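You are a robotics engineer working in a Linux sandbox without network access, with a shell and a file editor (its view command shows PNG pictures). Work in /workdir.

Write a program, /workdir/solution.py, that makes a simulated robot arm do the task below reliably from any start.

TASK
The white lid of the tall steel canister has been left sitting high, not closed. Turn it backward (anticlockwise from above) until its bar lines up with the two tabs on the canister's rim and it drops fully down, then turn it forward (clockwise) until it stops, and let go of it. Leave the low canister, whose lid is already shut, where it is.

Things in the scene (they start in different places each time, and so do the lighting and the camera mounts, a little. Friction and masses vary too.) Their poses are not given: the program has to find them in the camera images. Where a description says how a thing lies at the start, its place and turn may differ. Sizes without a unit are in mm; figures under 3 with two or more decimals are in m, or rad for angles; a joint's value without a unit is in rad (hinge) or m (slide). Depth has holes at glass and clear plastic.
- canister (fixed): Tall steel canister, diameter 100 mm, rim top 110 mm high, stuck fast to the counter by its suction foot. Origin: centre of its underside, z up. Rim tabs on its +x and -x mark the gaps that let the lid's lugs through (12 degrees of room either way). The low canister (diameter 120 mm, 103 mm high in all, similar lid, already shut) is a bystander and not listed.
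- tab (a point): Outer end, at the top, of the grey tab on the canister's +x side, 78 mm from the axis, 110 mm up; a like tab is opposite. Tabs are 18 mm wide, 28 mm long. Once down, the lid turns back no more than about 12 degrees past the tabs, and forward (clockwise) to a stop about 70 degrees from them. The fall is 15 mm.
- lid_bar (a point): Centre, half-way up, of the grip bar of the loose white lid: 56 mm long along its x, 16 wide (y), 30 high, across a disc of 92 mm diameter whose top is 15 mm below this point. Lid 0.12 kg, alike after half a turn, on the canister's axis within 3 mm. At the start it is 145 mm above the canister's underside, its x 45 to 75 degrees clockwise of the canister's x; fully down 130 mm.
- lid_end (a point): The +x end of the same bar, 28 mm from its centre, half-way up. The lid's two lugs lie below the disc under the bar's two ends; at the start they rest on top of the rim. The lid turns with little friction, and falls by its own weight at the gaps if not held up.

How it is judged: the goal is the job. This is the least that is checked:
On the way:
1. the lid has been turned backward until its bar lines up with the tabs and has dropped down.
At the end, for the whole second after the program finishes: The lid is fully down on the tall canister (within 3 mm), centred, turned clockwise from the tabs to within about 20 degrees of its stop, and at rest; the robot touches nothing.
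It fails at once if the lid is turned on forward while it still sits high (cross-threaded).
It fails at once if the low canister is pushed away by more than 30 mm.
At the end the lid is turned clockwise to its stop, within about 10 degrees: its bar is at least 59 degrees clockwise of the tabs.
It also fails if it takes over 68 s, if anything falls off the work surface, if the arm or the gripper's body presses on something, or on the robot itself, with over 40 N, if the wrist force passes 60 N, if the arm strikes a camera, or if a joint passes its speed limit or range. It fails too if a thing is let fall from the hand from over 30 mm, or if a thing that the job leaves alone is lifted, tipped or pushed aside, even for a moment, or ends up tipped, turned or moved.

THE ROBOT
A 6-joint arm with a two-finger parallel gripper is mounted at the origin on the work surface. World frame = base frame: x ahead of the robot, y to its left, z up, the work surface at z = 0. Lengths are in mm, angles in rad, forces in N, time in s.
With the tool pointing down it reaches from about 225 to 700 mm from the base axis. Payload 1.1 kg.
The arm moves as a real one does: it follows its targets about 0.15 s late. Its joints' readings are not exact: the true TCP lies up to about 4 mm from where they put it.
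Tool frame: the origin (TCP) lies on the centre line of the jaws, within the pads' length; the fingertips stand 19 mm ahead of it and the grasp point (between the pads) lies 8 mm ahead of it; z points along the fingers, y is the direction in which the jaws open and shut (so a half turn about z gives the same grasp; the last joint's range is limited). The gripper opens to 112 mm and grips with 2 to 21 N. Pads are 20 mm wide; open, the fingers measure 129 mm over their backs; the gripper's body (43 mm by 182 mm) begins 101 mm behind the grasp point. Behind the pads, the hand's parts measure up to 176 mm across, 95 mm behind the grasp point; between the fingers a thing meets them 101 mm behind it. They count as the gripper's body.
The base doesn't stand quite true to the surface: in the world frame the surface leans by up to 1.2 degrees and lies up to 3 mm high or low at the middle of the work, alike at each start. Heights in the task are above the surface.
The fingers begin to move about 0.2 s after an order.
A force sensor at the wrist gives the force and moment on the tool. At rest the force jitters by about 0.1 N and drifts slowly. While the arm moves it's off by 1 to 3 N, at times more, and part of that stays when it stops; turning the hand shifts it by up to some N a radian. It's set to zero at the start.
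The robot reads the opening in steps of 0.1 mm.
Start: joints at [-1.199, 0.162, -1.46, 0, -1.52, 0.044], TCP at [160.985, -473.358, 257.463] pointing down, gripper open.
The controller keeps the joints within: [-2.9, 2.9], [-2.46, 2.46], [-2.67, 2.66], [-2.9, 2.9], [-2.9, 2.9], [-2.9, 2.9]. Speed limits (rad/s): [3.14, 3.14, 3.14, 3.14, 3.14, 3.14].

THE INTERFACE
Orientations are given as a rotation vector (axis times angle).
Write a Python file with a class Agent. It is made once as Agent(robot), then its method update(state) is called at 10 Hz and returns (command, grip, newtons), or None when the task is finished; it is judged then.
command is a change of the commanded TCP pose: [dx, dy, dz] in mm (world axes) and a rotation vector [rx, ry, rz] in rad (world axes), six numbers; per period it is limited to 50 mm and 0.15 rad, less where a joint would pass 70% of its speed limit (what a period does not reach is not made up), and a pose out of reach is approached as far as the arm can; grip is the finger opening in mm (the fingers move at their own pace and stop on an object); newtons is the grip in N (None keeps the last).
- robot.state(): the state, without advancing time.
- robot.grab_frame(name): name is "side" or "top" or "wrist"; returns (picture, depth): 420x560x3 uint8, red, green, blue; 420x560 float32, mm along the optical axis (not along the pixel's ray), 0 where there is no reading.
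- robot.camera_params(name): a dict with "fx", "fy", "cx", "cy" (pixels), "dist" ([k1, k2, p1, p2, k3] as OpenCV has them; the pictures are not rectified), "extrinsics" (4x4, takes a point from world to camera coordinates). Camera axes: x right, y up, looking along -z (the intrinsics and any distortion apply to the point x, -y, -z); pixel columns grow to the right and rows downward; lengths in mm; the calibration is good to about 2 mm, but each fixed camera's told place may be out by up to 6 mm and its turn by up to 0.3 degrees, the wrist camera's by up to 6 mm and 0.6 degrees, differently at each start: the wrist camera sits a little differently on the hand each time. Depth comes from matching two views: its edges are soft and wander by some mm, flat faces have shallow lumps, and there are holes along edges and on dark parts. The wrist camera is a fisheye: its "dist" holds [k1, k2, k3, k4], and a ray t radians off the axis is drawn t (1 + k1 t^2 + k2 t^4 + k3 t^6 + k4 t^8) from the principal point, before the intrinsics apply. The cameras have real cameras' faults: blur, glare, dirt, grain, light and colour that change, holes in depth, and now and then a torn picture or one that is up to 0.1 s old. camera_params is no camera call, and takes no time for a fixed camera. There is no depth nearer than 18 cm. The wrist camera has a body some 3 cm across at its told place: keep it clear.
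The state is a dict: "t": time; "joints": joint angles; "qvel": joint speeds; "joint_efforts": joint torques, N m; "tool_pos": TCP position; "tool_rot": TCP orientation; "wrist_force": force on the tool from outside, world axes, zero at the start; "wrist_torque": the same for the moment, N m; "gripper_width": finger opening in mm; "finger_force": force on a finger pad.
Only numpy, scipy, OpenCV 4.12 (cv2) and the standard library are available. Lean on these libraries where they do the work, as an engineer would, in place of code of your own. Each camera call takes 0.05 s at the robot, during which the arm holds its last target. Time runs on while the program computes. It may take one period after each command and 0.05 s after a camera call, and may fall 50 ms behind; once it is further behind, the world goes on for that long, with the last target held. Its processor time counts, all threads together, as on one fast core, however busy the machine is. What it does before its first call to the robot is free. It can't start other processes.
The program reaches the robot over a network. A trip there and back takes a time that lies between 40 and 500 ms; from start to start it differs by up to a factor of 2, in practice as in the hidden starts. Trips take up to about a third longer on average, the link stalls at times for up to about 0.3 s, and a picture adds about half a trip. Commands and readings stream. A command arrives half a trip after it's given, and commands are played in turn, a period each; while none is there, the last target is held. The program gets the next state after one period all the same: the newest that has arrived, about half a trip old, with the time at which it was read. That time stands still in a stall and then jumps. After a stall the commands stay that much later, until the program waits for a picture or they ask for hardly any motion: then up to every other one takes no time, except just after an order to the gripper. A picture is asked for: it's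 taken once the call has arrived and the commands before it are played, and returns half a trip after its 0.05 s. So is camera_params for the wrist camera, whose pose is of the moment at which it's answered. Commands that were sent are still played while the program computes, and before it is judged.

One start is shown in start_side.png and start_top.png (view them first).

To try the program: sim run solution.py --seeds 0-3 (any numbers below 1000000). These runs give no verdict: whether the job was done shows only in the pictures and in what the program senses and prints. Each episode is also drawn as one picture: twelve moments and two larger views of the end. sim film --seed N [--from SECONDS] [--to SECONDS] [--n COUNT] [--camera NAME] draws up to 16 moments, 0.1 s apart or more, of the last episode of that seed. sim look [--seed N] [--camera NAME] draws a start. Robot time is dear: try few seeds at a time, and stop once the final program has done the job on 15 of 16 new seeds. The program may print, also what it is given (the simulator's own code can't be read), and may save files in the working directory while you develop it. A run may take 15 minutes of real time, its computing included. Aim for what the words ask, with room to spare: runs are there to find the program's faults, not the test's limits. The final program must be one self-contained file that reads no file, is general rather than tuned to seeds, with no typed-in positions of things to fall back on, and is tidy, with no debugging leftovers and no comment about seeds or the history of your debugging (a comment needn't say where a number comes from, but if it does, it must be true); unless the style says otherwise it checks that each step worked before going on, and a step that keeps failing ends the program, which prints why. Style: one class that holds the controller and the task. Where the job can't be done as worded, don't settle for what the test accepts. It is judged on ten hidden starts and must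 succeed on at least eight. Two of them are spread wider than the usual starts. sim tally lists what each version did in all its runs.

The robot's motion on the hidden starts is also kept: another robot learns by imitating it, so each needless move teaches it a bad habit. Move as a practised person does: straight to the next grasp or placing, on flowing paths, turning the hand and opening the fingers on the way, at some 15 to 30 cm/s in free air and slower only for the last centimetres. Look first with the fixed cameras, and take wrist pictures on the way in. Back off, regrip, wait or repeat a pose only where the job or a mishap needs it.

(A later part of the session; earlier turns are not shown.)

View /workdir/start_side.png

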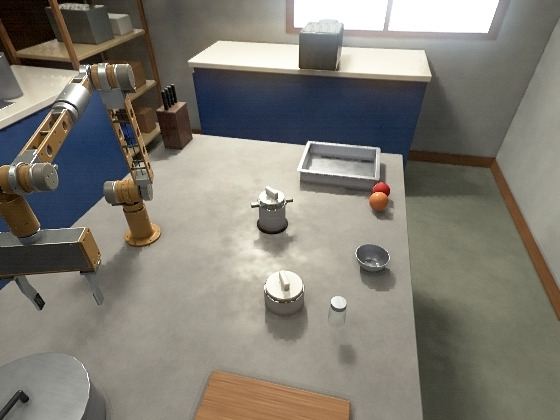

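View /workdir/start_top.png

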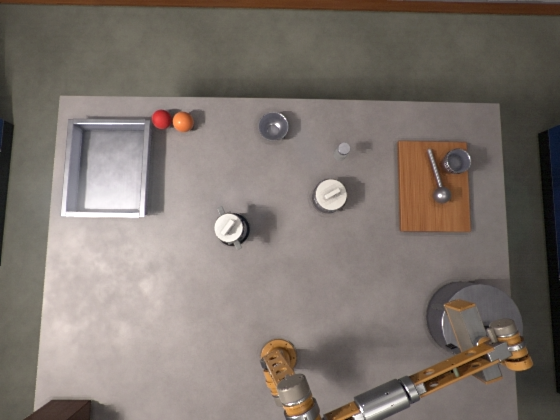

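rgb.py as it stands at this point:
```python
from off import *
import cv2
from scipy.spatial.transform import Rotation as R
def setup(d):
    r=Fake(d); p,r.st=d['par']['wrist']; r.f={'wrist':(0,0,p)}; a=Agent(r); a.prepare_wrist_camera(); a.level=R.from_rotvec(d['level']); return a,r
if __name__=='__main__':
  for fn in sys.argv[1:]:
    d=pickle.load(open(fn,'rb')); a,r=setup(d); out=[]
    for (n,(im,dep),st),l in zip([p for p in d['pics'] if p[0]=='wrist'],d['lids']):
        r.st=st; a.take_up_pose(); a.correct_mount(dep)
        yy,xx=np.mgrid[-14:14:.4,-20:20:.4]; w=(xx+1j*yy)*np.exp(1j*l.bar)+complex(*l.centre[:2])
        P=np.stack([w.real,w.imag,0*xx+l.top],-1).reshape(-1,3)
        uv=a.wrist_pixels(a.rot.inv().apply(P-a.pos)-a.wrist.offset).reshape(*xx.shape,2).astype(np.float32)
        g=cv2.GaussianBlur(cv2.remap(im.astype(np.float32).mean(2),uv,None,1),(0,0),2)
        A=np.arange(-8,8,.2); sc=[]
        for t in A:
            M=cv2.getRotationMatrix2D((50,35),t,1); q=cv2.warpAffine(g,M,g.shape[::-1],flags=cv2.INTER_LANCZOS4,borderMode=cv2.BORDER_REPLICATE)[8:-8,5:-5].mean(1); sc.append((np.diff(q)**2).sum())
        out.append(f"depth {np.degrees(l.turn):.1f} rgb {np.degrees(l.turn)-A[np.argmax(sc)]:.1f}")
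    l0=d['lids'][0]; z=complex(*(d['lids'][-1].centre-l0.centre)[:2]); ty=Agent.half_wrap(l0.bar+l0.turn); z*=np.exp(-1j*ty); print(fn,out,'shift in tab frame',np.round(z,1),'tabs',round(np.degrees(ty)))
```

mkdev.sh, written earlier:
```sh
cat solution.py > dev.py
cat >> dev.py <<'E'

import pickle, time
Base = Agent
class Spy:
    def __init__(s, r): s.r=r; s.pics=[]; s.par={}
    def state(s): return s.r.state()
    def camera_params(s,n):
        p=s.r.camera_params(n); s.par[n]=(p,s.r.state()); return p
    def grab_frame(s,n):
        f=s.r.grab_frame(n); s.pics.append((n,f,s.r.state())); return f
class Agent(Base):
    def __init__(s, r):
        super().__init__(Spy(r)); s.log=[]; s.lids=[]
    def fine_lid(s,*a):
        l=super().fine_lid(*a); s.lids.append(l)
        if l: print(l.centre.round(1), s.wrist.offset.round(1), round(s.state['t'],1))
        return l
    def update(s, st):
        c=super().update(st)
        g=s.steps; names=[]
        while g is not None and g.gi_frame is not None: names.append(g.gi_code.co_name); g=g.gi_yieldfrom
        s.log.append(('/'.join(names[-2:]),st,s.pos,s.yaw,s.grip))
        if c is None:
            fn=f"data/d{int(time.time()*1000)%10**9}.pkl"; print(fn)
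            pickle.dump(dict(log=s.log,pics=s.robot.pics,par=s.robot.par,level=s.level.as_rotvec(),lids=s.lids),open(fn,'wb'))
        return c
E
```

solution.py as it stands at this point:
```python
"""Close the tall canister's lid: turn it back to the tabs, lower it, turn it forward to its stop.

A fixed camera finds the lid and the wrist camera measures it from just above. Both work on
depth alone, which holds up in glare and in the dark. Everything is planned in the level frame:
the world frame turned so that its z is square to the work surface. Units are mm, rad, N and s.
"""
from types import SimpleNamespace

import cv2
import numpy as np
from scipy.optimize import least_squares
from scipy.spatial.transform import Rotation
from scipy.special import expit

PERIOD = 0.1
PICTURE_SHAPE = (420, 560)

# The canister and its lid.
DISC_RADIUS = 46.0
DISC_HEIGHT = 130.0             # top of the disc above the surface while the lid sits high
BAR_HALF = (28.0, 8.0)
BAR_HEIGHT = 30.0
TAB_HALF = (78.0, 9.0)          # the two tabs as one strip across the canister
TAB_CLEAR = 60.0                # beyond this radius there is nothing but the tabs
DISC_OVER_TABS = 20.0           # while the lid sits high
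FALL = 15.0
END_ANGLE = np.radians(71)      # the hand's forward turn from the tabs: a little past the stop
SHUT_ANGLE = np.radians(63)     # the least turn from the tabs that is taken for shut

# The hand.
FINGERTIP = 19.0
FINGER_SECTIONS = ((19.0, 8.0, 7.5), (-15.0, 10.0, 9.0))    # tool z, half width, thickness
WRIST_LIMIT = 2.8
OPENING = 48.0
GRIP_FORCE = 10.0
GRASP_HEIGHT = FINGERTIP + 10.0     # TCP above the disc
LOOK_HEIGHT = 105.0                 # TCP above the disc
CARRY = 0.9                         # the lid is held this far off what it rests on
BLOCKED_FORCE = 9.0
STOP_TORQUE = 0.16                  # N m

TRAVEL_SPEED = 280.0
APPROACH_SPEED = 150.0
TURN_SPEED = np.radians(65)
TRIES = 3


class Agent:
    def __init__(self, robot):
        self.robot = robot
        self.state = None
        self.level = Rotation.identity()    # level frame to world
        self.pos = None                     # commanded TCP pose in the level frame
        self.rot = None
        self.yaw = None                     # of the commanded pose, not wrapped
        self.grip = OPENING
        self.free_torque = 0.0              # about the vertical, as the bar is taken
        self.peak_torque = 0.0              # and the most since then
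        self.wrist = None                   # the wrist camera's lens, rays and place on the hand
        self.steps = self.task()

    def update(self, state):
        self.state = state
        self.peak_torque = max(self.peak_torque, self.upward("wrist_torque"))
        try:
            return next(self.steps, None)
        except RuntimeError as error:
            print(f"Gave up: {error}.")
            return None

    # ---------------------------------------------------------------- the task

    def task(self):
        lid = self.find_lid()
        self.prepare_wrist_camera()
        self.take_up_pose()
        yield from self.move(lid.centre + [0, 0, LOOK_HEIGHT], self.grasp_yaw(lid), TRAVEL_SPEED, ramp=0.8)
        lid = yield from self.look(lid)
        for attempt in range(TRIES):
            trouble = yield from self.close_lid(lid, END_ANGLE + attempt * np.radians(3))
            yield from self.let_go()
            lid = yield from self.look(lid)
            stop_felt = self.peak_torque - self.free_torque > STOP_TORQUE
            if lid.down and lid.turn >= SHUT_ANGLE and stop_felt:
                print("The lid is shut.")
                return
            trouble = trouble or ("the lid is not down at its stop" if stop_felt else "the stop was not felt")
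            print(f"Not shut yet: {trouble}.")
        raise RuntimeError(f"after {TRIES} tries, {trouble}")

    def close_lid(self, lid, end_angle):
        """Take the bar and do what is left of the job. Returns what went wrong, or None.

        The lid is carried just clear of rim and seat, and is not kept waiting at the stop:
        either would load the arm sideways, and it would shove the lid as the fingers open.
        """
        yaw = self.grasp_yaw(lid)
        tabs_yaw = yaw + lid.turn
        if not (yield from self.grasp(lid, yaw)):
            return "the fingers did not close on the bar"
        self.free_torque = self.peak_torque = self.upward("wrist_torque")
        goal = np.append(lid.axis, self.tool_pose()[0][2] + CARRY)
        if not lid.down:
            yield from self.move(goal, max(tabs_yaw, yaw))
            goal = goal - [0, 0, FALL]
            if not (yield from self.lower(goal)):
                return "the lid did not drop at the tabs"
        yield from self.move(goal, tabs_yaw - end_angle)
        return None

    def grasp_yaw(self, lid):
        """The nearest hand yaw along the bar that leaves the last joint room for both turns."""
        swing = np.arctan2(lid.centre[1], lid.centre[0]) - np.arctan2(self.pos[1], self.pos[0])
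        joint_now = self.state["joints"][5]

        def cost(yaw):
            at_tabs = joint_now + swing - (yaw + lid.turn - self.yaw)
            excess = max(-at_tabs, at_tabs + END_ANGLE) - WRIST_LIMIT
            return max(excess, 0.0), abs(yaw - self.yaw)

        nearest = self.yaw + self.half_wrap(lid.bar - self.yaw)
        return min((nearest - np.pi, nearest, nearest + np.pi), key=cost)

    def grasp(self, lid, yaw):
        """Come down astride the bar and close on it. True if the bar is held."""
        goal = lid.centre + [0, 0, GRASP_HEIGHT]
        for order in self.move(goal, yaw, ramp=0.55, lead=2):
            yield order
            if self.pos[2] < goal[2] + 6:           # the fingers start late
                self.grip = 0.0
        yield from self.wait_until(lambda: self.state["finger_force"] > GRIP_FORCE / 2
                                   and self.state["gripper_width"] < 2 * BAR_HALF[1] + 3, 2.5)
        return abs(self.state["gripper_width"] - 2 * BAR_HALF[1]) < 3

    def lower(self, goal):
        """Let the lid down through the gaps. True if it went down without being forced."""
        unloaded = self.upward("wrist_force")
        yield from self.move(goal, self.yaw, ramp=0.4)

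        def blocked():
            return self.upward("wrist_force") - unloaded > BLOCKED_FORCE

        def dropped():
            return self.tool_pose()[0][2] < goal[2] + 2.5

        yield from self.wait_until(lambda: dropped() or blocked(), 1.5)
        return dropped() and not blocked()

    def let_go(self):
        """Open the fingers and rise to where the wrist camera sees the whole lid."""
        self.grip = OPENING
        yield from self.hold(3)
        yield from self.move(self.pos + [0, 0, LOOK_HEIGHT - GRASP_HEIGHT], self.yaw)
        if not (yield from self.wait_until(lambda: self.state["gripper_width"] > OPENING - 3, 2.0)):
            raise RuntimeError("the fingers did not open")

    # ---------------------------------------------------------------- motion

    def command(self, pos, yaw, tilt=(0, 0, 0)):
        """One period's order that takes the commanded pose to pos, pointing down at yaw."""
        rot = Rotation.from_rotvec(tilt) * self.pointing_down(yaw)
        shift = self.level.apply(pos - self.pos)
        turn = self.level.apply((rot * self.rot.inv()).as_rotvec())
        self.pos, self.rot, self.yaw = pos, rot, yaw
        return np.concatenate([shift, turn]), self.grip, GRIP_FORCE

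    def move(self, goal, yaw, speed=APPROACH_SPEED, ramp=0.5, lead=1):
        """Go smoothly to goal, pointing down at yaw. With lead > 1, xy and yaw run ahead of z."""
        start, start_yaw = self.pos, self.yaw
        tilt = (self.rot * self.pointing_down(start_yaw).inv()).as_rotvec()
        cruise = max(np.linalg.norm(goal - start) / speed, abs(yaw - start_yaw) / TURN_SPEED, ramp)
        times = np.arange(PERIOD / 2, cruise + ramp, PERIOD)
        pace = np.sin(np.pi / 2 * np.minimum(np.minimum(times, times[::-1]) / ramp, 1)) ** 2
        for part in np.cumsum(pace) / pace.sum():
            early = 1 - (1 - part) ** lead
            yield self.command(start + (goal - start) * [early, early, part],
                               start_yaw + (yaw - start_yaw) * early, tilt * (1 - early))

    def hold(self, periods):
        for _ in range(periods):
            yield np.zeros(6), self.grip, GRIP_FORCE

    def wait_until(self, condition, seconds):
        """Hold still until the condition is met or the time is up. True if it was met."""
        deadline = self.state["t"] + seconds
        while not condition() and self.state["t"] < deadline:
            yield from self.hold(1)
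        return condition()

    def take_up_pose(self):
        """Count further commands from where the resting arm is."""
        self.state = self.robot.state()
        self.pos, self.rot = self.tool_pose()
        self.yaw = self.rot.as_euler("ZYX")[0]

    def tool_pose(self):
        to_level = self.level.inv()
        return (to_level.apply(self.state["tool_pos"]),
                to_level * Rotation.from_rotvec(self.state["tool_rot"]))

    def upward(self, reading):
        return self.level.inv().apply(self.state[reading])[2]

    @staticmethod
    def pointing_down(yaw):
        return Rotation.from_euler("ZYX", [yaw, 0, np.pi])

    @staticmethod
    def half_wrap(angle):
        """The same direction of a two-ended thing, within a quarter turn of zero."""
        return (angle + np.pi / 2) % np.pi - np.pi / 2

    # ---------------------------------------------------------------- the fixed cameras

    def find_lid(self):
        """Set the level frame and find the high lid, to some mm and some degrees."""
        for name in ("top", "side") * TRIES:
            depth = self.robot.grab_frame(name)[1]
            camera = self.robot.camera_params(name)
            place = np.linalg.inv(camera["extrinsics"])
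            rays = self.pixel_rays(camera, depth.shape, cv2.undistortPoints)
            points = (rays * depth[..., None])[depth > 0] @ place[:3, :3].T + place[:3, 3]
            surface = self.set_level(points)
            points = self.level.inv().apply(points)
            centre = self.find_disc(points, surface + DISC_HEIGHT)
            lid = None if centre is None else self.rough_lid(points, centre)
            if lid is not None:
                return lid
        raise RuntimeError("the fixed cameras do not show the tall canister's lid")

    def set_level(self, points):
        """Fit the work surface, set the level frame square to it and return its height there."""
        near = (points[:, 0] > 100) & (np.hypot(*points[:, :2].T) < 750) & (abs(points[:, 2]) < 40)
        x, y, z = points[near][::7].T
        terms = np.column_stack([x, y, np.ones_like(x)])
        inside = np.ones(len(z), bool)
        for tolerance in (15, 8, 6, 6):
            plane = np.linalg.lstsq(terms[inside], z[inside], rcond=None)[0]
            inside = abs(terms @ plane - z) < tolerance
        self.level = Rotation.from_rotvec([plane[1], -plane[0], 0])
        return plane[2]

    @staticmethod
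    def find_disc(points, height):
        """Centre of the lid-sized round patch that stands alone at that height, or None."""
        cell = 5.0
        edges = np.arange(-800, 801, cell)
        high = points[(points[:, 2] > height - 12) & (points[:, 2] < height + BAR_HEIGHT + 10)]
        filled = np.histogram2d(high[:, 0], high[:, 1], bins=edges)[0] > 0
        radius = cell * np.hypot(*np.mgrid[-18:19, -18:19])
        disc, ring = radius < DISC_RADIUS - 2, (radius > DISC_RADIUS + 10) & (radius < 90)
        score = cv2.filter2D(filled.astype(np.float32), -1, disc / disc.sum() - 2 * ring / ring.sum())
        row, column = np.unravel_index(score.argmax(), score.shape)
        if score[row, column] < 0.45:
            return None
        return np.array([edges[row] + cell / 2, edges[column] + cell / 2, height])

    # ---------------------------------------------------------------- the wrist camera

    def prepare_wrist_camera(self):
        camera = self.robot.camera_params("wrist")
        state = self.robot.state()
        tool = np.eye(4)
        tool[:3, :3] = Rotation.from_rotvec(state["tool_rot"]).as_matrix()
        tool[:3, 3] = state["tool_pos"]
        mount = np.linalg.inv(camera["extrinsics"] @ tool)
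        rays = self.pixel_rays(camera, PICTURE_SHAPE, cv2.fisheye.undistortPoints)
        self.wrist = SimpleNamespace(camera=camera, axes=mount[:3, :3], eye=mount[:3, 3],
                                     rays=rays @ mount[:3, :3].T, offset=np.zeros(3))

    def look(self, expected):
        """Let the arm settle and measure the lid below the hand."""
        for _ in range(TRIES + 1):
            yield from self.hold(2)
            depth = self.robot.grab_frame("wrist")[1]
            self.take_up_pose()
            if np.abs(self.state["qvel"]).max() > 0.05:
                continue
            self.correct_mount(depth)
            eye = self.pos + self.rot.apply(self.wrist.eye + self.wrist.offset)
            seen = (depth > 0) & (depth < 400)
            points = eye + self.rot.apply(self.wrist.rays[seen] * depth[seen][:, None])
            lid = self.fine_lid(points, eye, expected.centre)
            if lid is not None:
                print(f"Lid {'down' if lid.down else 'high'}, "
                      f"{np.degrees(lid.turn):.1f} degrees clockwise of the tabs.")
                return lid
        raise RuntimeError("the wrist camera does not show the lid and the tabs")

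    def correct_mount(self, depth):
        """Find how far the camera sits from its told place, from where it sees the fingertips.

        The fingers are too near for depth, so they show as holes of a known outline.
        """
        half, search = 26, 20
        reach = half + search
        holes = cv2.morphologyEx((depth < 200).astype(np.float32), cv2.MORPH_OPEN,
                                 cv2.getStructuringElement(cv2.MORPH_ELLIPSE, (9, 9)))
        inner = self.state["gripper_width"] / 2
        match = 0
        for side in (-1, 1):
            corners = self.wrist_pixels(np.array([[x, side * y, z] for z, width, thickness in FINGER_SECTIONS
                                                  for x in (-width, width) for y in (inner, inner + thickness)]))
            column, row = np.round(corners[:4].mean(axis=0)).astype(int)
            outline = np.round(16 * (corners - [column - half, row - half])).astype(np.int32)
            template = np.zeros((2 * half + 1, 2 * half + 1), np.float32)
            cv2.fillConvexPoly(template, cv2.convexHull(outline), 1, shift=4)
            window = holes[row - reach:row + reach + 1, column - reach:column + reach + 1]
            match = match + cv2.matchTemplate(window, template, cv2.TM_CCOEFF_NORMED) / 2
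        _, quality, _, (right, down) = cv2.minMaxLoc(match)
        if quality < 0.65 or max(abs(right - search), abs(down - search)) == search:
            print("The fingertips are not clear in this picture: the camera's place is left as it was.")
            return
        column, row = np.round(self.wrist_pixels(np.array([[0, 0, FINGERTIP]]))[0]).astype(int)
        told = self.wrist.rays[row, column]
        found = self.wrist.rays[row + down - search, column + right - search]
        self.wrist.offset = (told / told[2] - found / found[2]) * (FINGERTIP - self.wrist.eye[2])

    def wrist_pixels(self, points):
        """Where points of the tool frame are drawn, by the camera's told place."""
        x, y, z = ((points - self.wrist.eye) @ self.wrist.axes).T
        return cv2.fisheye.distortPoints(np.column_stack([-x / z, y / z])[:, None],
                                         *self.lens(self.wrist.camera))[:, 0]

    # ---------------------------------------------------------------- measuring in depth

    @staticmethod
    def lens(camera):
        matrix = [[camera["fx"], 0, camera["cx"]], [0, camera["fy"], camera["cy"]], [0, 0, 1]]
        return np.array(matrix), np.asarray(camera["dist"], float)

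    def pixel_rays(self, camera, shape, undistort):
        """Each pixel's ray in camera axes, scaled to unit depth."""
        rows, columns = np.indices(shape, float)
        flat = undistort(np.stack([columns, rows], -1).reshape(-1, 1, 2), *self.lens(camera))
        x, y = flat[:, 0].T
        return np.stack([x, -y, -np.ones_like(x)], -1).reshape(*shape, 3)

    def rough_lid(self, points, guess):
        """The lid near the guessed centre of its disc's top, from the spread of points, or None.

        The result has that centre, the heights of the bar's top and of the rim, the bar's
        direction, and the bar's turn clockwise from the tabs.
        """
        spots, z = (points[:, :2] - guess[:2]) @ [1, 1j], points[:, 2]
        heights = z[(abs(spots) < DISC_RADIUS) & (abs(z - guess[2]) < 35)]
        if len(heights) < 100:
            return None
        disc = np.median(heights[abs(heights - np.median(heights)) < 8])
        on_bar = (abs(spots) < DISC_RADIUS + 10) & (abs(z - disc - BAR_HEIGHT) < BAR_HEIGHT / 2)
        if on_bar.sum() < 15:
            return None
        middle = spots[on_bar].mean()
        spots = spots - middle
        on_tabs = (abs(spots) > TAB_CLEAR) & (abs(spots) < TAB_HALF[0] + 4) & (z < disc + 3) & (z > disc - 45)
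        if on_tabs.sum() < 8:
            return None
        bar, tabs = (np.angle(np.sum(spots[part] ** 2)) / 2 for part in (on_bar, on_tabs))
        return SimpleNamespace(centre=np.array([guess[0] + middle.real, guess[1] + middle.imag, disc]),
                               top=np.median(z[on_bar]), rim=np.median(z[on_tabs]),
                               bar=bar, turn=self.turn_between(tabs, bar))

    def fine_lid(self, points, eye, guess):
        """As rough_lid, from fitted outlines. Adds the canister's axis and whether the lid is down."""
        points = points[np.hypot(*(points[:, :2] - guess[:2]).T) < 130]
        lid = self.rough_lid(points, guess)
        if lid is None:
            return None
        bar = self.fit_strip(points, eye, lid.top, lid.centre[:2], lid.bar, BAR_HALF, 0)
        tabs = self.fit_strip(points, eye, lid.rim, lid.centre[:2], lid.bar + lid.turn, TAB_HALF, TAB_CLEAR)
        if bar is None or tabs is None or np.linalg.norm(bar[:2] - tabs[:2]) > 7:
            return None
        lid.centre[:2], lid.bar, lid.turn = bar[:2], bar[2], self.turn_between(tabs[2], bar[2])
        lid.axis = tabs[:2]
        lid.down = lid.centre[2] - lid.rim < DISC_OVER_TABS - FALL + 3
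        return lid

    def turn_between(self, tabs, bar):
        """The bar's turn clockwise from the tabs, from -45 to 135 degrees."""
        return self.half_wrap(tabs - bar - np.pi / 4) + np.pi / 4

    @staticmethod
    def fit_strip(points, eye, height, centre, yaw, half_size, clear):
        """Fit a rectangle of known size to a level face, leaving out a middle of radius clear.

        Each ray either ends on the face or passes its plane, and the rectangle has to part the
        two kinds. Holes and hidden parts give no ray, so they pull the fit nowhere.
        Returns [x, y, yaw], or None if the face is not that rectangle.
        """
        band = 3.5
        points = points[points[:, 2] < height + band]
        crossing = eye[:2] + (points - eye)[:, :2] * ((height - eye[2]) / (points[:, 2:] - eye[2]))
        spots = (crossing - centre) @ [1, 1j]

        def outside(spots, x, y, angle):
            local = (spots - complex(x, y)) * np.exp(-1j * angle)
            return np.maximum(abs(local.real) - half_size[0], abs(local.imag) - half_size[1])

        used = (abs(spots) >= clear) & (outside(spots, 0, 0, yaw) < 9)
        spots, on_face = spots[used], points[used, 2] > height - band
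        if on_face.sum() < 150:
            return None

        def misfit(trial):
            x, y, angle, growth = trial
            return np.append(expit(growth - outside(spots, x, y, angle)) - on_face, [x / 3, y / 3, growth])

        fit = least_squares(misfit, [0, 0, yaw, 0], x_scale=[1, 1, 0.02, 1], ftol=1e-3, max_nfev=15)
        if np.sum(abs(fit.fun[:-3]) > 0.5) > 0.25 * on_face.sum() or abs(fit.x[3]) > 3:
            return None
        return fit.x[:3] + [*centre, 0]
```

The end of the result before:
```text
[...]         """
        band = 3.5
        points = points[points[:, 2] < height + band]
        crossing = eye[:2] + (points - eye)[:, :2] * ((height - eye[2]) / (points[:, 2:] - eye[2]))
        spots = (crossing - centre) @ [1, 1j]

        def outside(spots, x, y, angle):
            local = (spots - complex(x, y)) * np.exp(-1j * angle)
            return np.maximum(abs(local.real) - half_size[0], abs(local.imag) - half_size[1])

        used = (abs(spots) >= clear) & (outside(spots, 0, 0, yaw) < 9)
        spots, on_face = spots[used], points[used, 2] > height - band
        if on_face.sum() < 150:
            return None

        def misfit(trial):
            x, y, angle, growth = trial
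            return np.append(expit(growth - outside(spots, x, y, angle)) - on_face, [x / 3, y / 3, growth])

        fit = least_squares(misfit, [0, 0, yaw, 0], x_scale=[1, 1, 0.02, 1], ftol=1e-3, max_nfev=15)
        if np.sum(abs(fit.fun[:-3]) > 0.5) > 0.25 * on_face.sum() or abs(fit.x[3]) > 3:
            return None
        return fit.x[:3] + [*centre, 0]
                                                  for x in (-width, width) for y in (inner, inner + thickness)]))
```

```bash
cd /workdir; python3 - <<'E'
s=open('solution.py').read()
def rep(a,b):
    global s
    assert s.count(a)==1,a
    s=s.replace(a,b)
a=s.index("        yield from self.move(lid.centre + [0, 0, LOOK_HEIGHT]"); b=s.index("        raise RuntimeError(f\"after")
s=s[:a]+'''        yaw = self.grasp_yaw(lid, spare=0.4)
        yield from self.move(lid.centre + [0, 0, LOOK_HEIGHT], yaw, TRAVEL_SPEED, ramp=0.8)
        lid = yield from self.look(lid)
        for attempt in range(TRIES):
            end_angle = END_ANGLE + attempt * np.radians(2)
            trouble = yield from self.close_lid(lid, end_angle)
            yield from self.let_go()
            lid = yield from self.look(lid)
            if self.is_shut(lid, end_angle):
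                print("The lid is shut.")
                return
            trouble = trouble or "the lid is not down and at its stop"
            print(f"Not shut yet: {trouble}.")
'''+s[b:]
rep('''    def grasp_yaw(self, lid):''','''    def is_shut(self, lid, end_angle):
        """Down and turned, and the stop was felt or is seen to have held the lid back."""
        felt = self.peak_torque - self.free_torque > STOP_TORQUE
        held_back = lid.turn < end_angle - np.radians(2)
        return lid.down and lid.turn >= SHUT_ANGLE and (felt or held_back)

    def grasp_yaw(self, lid, spare=0.0):''')
rep("at_tabs + END_ANGLE) - WRIST_LIMIT","at_tabs + END_ANGLE) + spare - WRIST_LIMIT")
rep("WRIST_LIMIT = 2.8","WRIST_LIMIT = 2.75")
rep('''        The lid is carried just clear of rim and seat, and is not kept waiting at the stop:
        either would load the arm sideways, and it would shove the lid as the fingers open.''','''        The lid is neither pressed on its seat nor held long against the stop: both load the arm
        sideways, and it would then shove the lid off centre as the fingers open.''')
rep("# the lid is held this far off what it rests on","# keeps the held lid just clear of its seat")
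rep('''        """Let the arm settle and measure the lid below the hand."""
        for _ in range(TRIES + 1):
''','''        """Let the arm settle and measure the lid below the hand, from a new place if need be."""
        for attempt in range(TRIES + 2):
            if attempt >= 2:
                yield from self.move(self.pos + self.rot.apply([-12, 8, -8]), self.yaw, ramp=0.3)
''')
rep('''            corners = self.wrist_pixels(np.array([[x, side * y, z] for z, width, thickness in FINGER_SECTIONS
                                                  for x in (-width, width) for y in (inner, inner + thickness)]))
''','''            finger = [[x, side * y, z] for z, width, thickness in FINGER_SECTIONS
                      for x in (-width, width) for y in (inner, inner + thickness)]
            corners = self.wrist_pixels(np.array(finger))
''')
rep('''        lid = self.rough_lid(points, guess)
        if lid is None:
''','''        lid = self.rough_lid(points, guess)
        lid = lid and self.rough_lid(points, lid.centre)
        if lid is None:
''')
open('solution.py','w').write(s)
E
cat > stress.py <<'E'
from rgb import *
import io,contextlib,copy
rng=np.random.default_rng(0)
for mode in('guess30','blob15','blob25'):
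  E=[];fail=0
  for fn in sorted(glob.glob('data/d2*.pkl')):
    d=pickle.load(open(fn,'rb')); a,r=setup(d); n,(im,dep),st=[p for p in d['pics'] if p[0]=='wrist'][0]; r.st=st
    def run(dep,l):
        r.f['wrist']=(im,dep); a.wrist.offset=np.zeros(3); g=a.look(l)
        with contextlib.redirect_stdout(io.StringIO()):
            try:
                for _ in range(3): next(g)
            except StopIteration as e: return e.value
    l0=run(dep,d['lids'][0])
    for k in range(12):
        l=copy.deepcopy(l0); D=dep.copy()
        if mode=='guess30': t=rng.uniform(0,7); l.centre+=[30*np.cos(t),30*np.sin(t),rng.uniform(-20,20)]
        else: cv2.circle(D,(int(rng.uniform(170,340)),int(rng.uniform(160,280))),int(mode[4:]),0,-1)
        m=run(D,l)
        if m is None: fail+=1
        else: E.append([np.linalg.norm(m.centre-l0.centre),np.linalg.norm(m.axis-l0.axis),np.degrees(abs(a.half_wrap(m.bar-l0.bar))),np.degrees(abs(a.half_wrap(m.bar+m.turn-l0.bar-l0.turn)))])
  print(mode,'rejected',fail,'of',fail+len(E),'95%',np.percentile(E,95,axis=0),'max',np.max(E,0))
E
python3 stress.py
sh mkdev.sh; cp dev.py inj.py; cat >> inj.py <<'E'
B2=Agent
class Agent(B2):
    def fine_lid(s,*a):
        l=super().fine_lid(*a)
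        if len(s.lids)==1: l.turn-=np.radians(25)
        return l
E
sim run inj.py --seeds 9
```

```text
guess30 rejected 0 of 132 95% [0.  0.1 0.  0. ] max [0.  0.2 0.  0. ]
blob15 rejected 0 of 132 95% [0.7 0.7 0.3 0. ] max [1.6 1.6 0.7 0.2]
blob25 rejected 1 of 132 95% [1.  1.1 0.6 0.2] max [13.1  9.8  1.9  8.5]
seed 9: ran (19.88 s, 0.05 s of it while the program computed)
  peaks (forces smoothed over 0.04 s; joint_speed as a share of its limit): {'wrist_N': 21.78, 'joint_speed': 0.38}
  printed:
    [572.7 -28.2 139.3] [ 0.3 -0.4] 0.02 [-0.5 -2.5  0. ] 4.5
    Lid high, 50.9 degrees clockwise of the tabs.
    [573.5 -28.8 139.7] [ 1.7 -0.9] 0.01 [-0.5 -3.   0. ] 10.6
    Lid high, 25.7 degrees clockwise of the tabs.
    Not shut yet: the lid did not drop at the tabs.
    [572.9 -28.3 124.5] [-0.2 -0.6] 0.39 [-0.5 -3.   0. ] 18.4
    Lid down, 67.1 degrees clockwise of the tabs.
    The lid is shut.
    data/d214451249.pkl
seed 9 drawn, picture: /workdir/pics/film_21_9.png
1 run
```

```bash
cd /workdir; sim run solution.py --seeds 100-107 | grep -v drawn
```

```text
seed 100: ran (15.52 s, 0.06 s of it while the program computed)
  peaks (forces smoothed over 0.04 s; joint_speed as a share of its limit): {'wrist_N': 2.16, 'joint_speed': 0.36}
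  printed:
    Lid high, 56.9 degrees clockwise of the tabs.
    Lid down, 67.2 degrees clockwise of the tabs.
    The lid is shut.
seed 101: ran (13.68 s, 0.05 s of it while the program computed)
  peaks (forces smoothed over 0.04 s; joint_speed as a share of its limit): {'wrist_N': 1.45, 'joint_speed': 0.38}
  printed:
    Lid high, 61.2 degrees clockwise of the tabs.
    Lid down, 66.9 degrees clockwise of the tabs.
    The lid is shut.
seed 102: ran (15.77 s, 0.06 s of it while the program computed)
  peaks (forces smoothed over 0.04 s; joint_speed as a share of its limit): {'wrist_N': 3.23, 'joint_speed': 0.36}
  printed:
    Lid high, 52.1 degrees clockwise of the tabs.
    Lid down, 64.7 degrees clockwise of the tabs.
    The lid is shut.
seed 103: ran (13.96 s, 0.06 s of it while the program computed)
  peaks (forces smoothed over 0.04 s; joint_speed as a share of its limit): {'wrist_N': 2.33, 'joint_speed': 0.36}
  printed:
    Lid high, 62.6 degrees clockwise of the tabs.
    Lid down, 66.1 degrees clockwise of the tabs.
    The lid is shut.
seed 104: ran (14.47 s, 0.05 s of it while the program computed)
  peaks (forces smoothed over 0.04 s; joint_speed as a share of its limit): {'wrist_N': 1.53, 'joint_speed': 0.37}
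  printed:
    Lid high, 52.8 degrees clockwise of the tabs.
    Lid down, 66.3 degrees clockwise of the tabs.
    The lid is shut.
seed 105: ran (14.97 s, 0.06 s of it while the program computed)
  peaks (forces smoothed over 0.04 s; joint_speed as a share of its limit): {'wrist_N': 2.36, 'joint_speed': 0.36}
  printed:
    Lid high, 69.0 degrees clockwise of the tabs.
    Lid down, 67.2 degrees clockwise of the tabs.
    The lid is shut.
seed 106: ran (14.0 s, 0.06 s of it while the program computed)
  peaks (forces smoothed over 0.04 s; joint_speed as a share of its limit): {'wrist_N': 1.33, 'joint_speed': 0.36}
  printed:
    Lid high, 45.5 degrees clockwise of the tabs.
    Lid down, 67.2 degrees clockwise of the tabs.
    The lid is shut.
seed 107: ran (16.17 s, 0.05 s of it while the program computed)
  peaks (forces smoothed over 0.04 s; joint_speed as a share of its limit): {'wrist_N': 1.97, 'joint_speed': 0.37}
  printed:
    Lid high, 73.5 degrees clockwise of the tabs.
    Lid down, 65.9 degrees clockwise of the tabs.
    The lid is shut.
8 run
```

```bash
cd /workdir; sim run solution.py --seeds 108-115 | grep -v drawn; sim tally; ls -t pics | head -20
```

```text
seed 108: ran (15.69 s, 0.05 s of it while the program computed)
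  peaks (forces smoothed over 0.04 s; joint_speed as a share of its limit): {'wrist_N': 1.5, 'joint_speed': 0.37}
  printed:
    Lid high, 63.0 degrees clockwise of the tabs.
    Lid down, 66.7 degrees clockwise of the tabs.
    The lid is shut.
seed 109: ran (13.77 s, 0.07 s of it while the program computed)
  peaks (forces smoothed over 0.04 s; joint_speed as a share of its limit): {'wrist_N': 2.4, 'joint_speed': 0.36}
  printed:
    Lid high, 55.3 degrees clockwise of the tabs.
    Lid down, 64.7 degrees clockwise of the tabs.
    The lid is shut.
seed 110: ran (14.85 s, 0.06 s of it while the program computed)
  peaks (forces smoothed over 0.04 s; joint_speed as a share of its limit): {'wrist_N': 2.41, 'joint_speed': 0.37}
  printed:
    Lid high, 72.8 degrees clockwise of the tabs.
    Lid down, 67.0 degrees clockwise of the tabs.
    The lid is shut.
seed 111: ran (16.46 s, 0.06 s of it while the program computed)
  peaks (forces smoothed over 0.04 s; joint_speed as a share of its limit): {'wrist_N': 1.64, 'joint_speed': 0.38}
  printed:
    Lid high, 72.9 degrees clockwise of the tabs.
    Lid down, 66.9 degrees clockwise of the tabs.
    The lid is shut.
seed 112: ran (14.92 s, 0.05 s of it while the program computed)
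  peaks (forces smoothed over 0.04 s; joint_speed as a share of its limit): {'wrist_N': 1.65, 'joint_speed': 0.37}
  printed:
    Lid high, 46.8 degrees clockwise of the tabs.
    Lid down, 67.3 degrees clockwise of the tabs.
    The lid is shut.
seed 113: ran (14.56 s, 0.06 s of it while the program computed)
  peaks (forces smoothed over 0.04 s; joint_speed as a share of its limit): {'wrist_N': 1.65, 'joint_speed': 0.37}
  printed:
    Lid high, 66.9 degrees clockwise of the tabs.
    Lid down, 66.0 degrees clockwise of the tabs.
    The lid is shut.
seed 114: ran (13.65 s, 0.07 s of it while the program computed)
  peaks (forces smoothed over 0.04 s; joint_speed as a share of its limit): {'wrist_N': 1.81, 'joint_speed': 0.37}
  printed:
    Lid high, 59.2 degrees clockwise of the tabs.
    Lid down, 66.6 degrees clockwise of the tabs.
    The lid is shut.
seed 115: ran (12.57 s, 0.06 s of it while the program computed)
  peaks (forces smoothed over 0.04 s; joint_speed as a share of its limit): {'wrist_N': 1.35, 'joint_speed': 0.38}
  printed:
    Lid high, 61.5 degrees clockwise of the tabs.
    Lid down, 67.9 degrees clockwise of the tabs.
    The lid is shut.
8 run
version 1, cap.py: 6 runs, on seeds 0-5; peak wrist force 0 N, highest fall 0 mm, largest shift of a thing to be left alone 0 mm
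version 2, dev1.py: 3 runs, on seeds 0-2; peak wrist force 10 N, highest fall 0 mm, largest shift of a thing to be left alone 0 mm
version 3, dev.py: 4 runs, on seeds 1,3-5; peak wrist force 7 N, highest fall 0 mm, largest shift of a thing to be left alone 0 mm
version 4, dev.py: 4 runs, on seeds 5-8; peak wrist force 8 N, highest fall 0 mm, largest shift of a thing to be left alone 0 mm
version 5, dev.py: 3 runs, on seeds 5,7-8; peak wrist force 3 N, highest fall 0 mm, largest shift of a thing to be left alone 0 mm
version 6, inj.py: 1 runs, on seeds 9; peak wrist force 22 N, highest fall 0 mm, largest shift of a thing to be left alone 0 mm
version 7, solution.py as it stands: 16 runs, on seeds 100-115; peak wrist force 3 N, highest fall 0 mm, largest shift of a thing to be left alone 0 mm
film_37_115.png
film_37_114.png
film_37_113.png
film_37_112.png
film_37_111.png
film_37_110.png
film_37_109.png
film_37_108.png
film_29_107.png
film_29_106.png
film_29_105.png
film_29_104.png
film_29_103.png
film_29_102.png
film_29_101.png
film_29_100.png
film_21_9.png
part_0_8.png
film_20_8.png
film_20_7.png
```

```bash
cd /workdir; python3 -c "
import cv2,glob,numpy as np
f=sorted(glob.glob('pics/film_29_1*')+glob.glob('pics/film_37_1*'))
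t=[cv2.imread(x)[770:1030,130:430] for x in f]
cv2.imwrite('pics/v.png',cv2.resize(np.vstack([np.hstack(t[i:i+4]) for i in range(0,16,4)]),None,fx=1.3,fy=1.3))"
```

View /workdir/pics/v.png

View /workdir/pics/film_37_109.png

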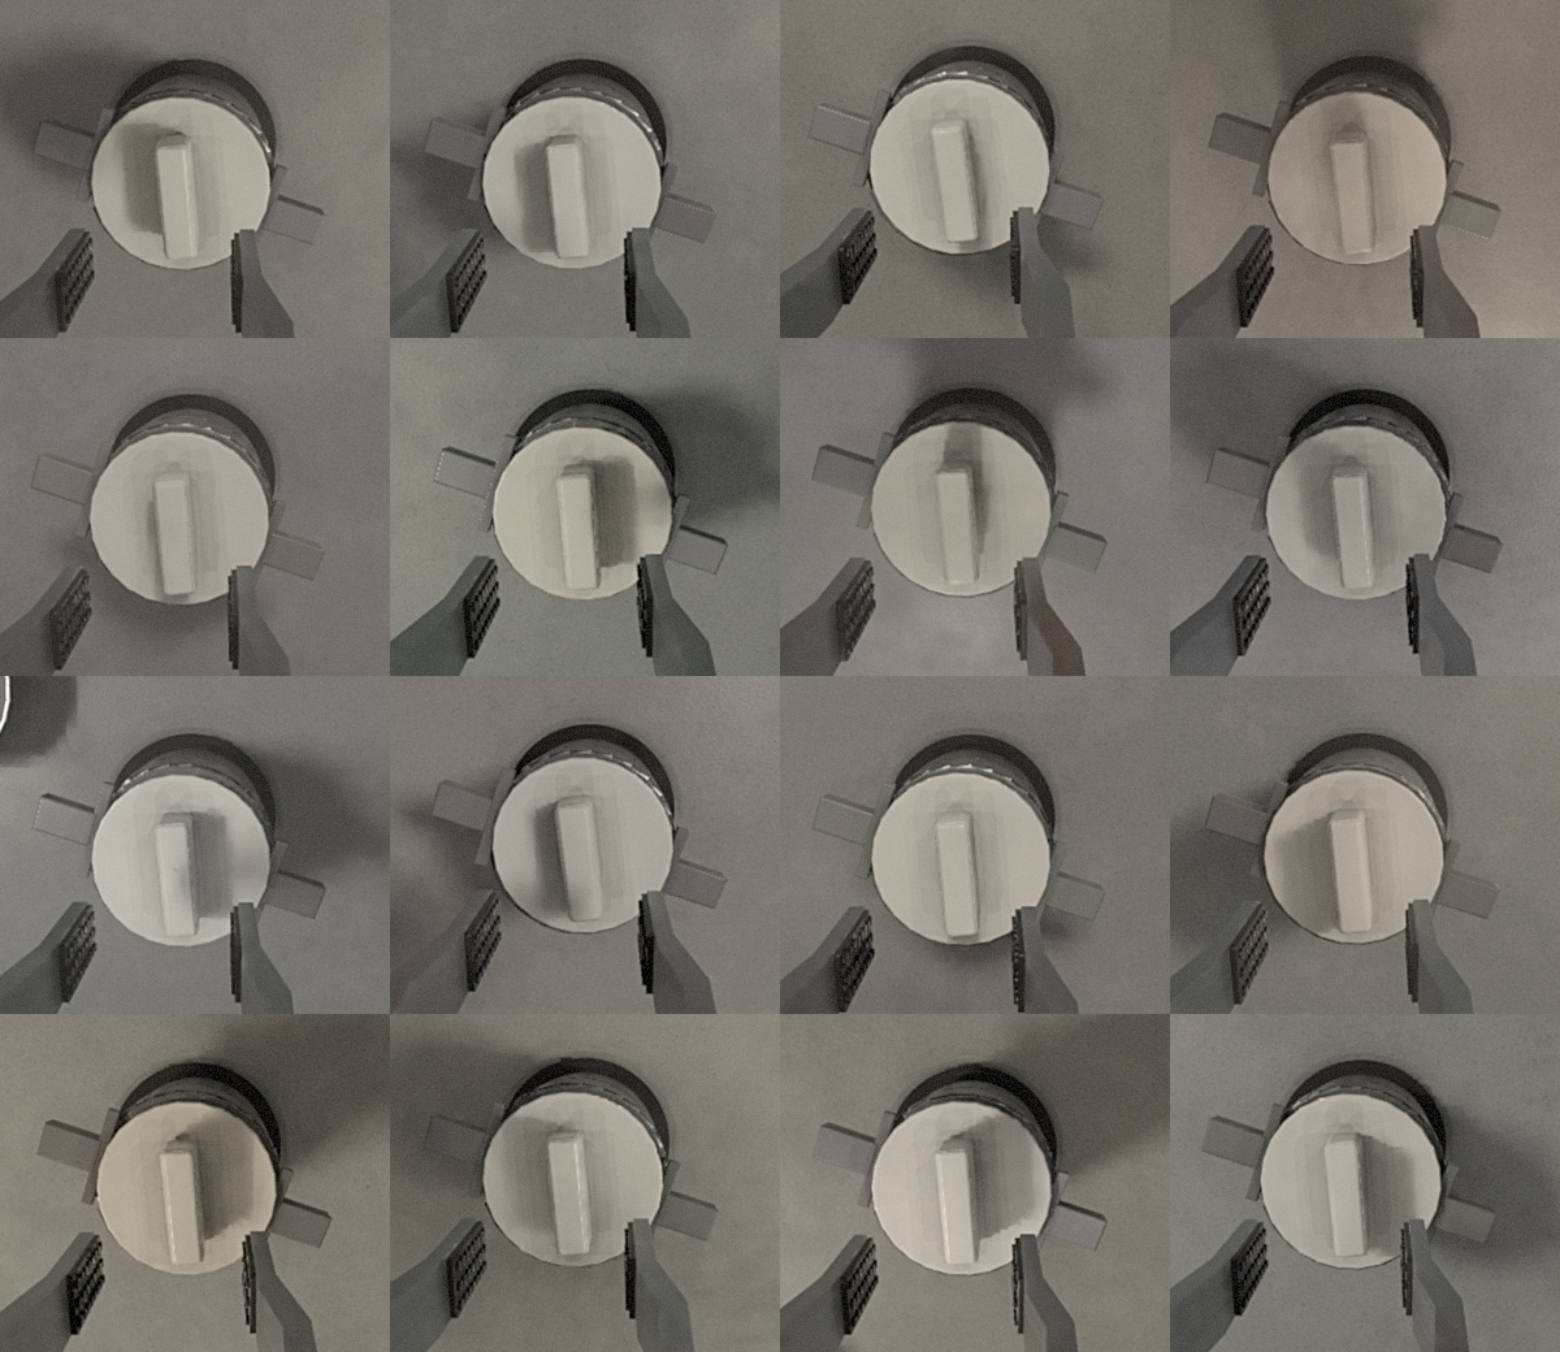

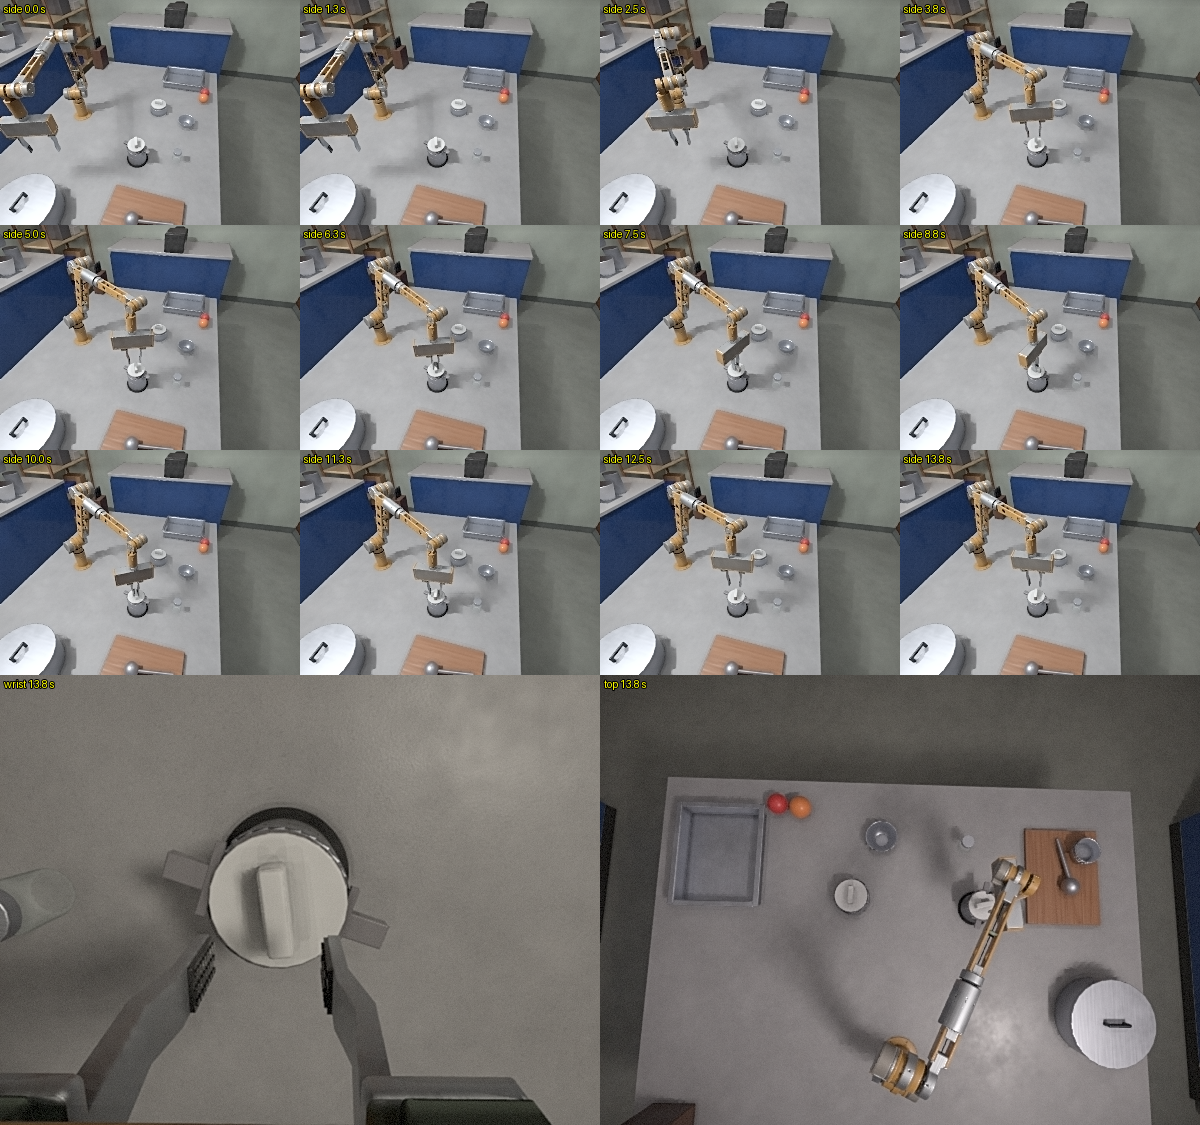

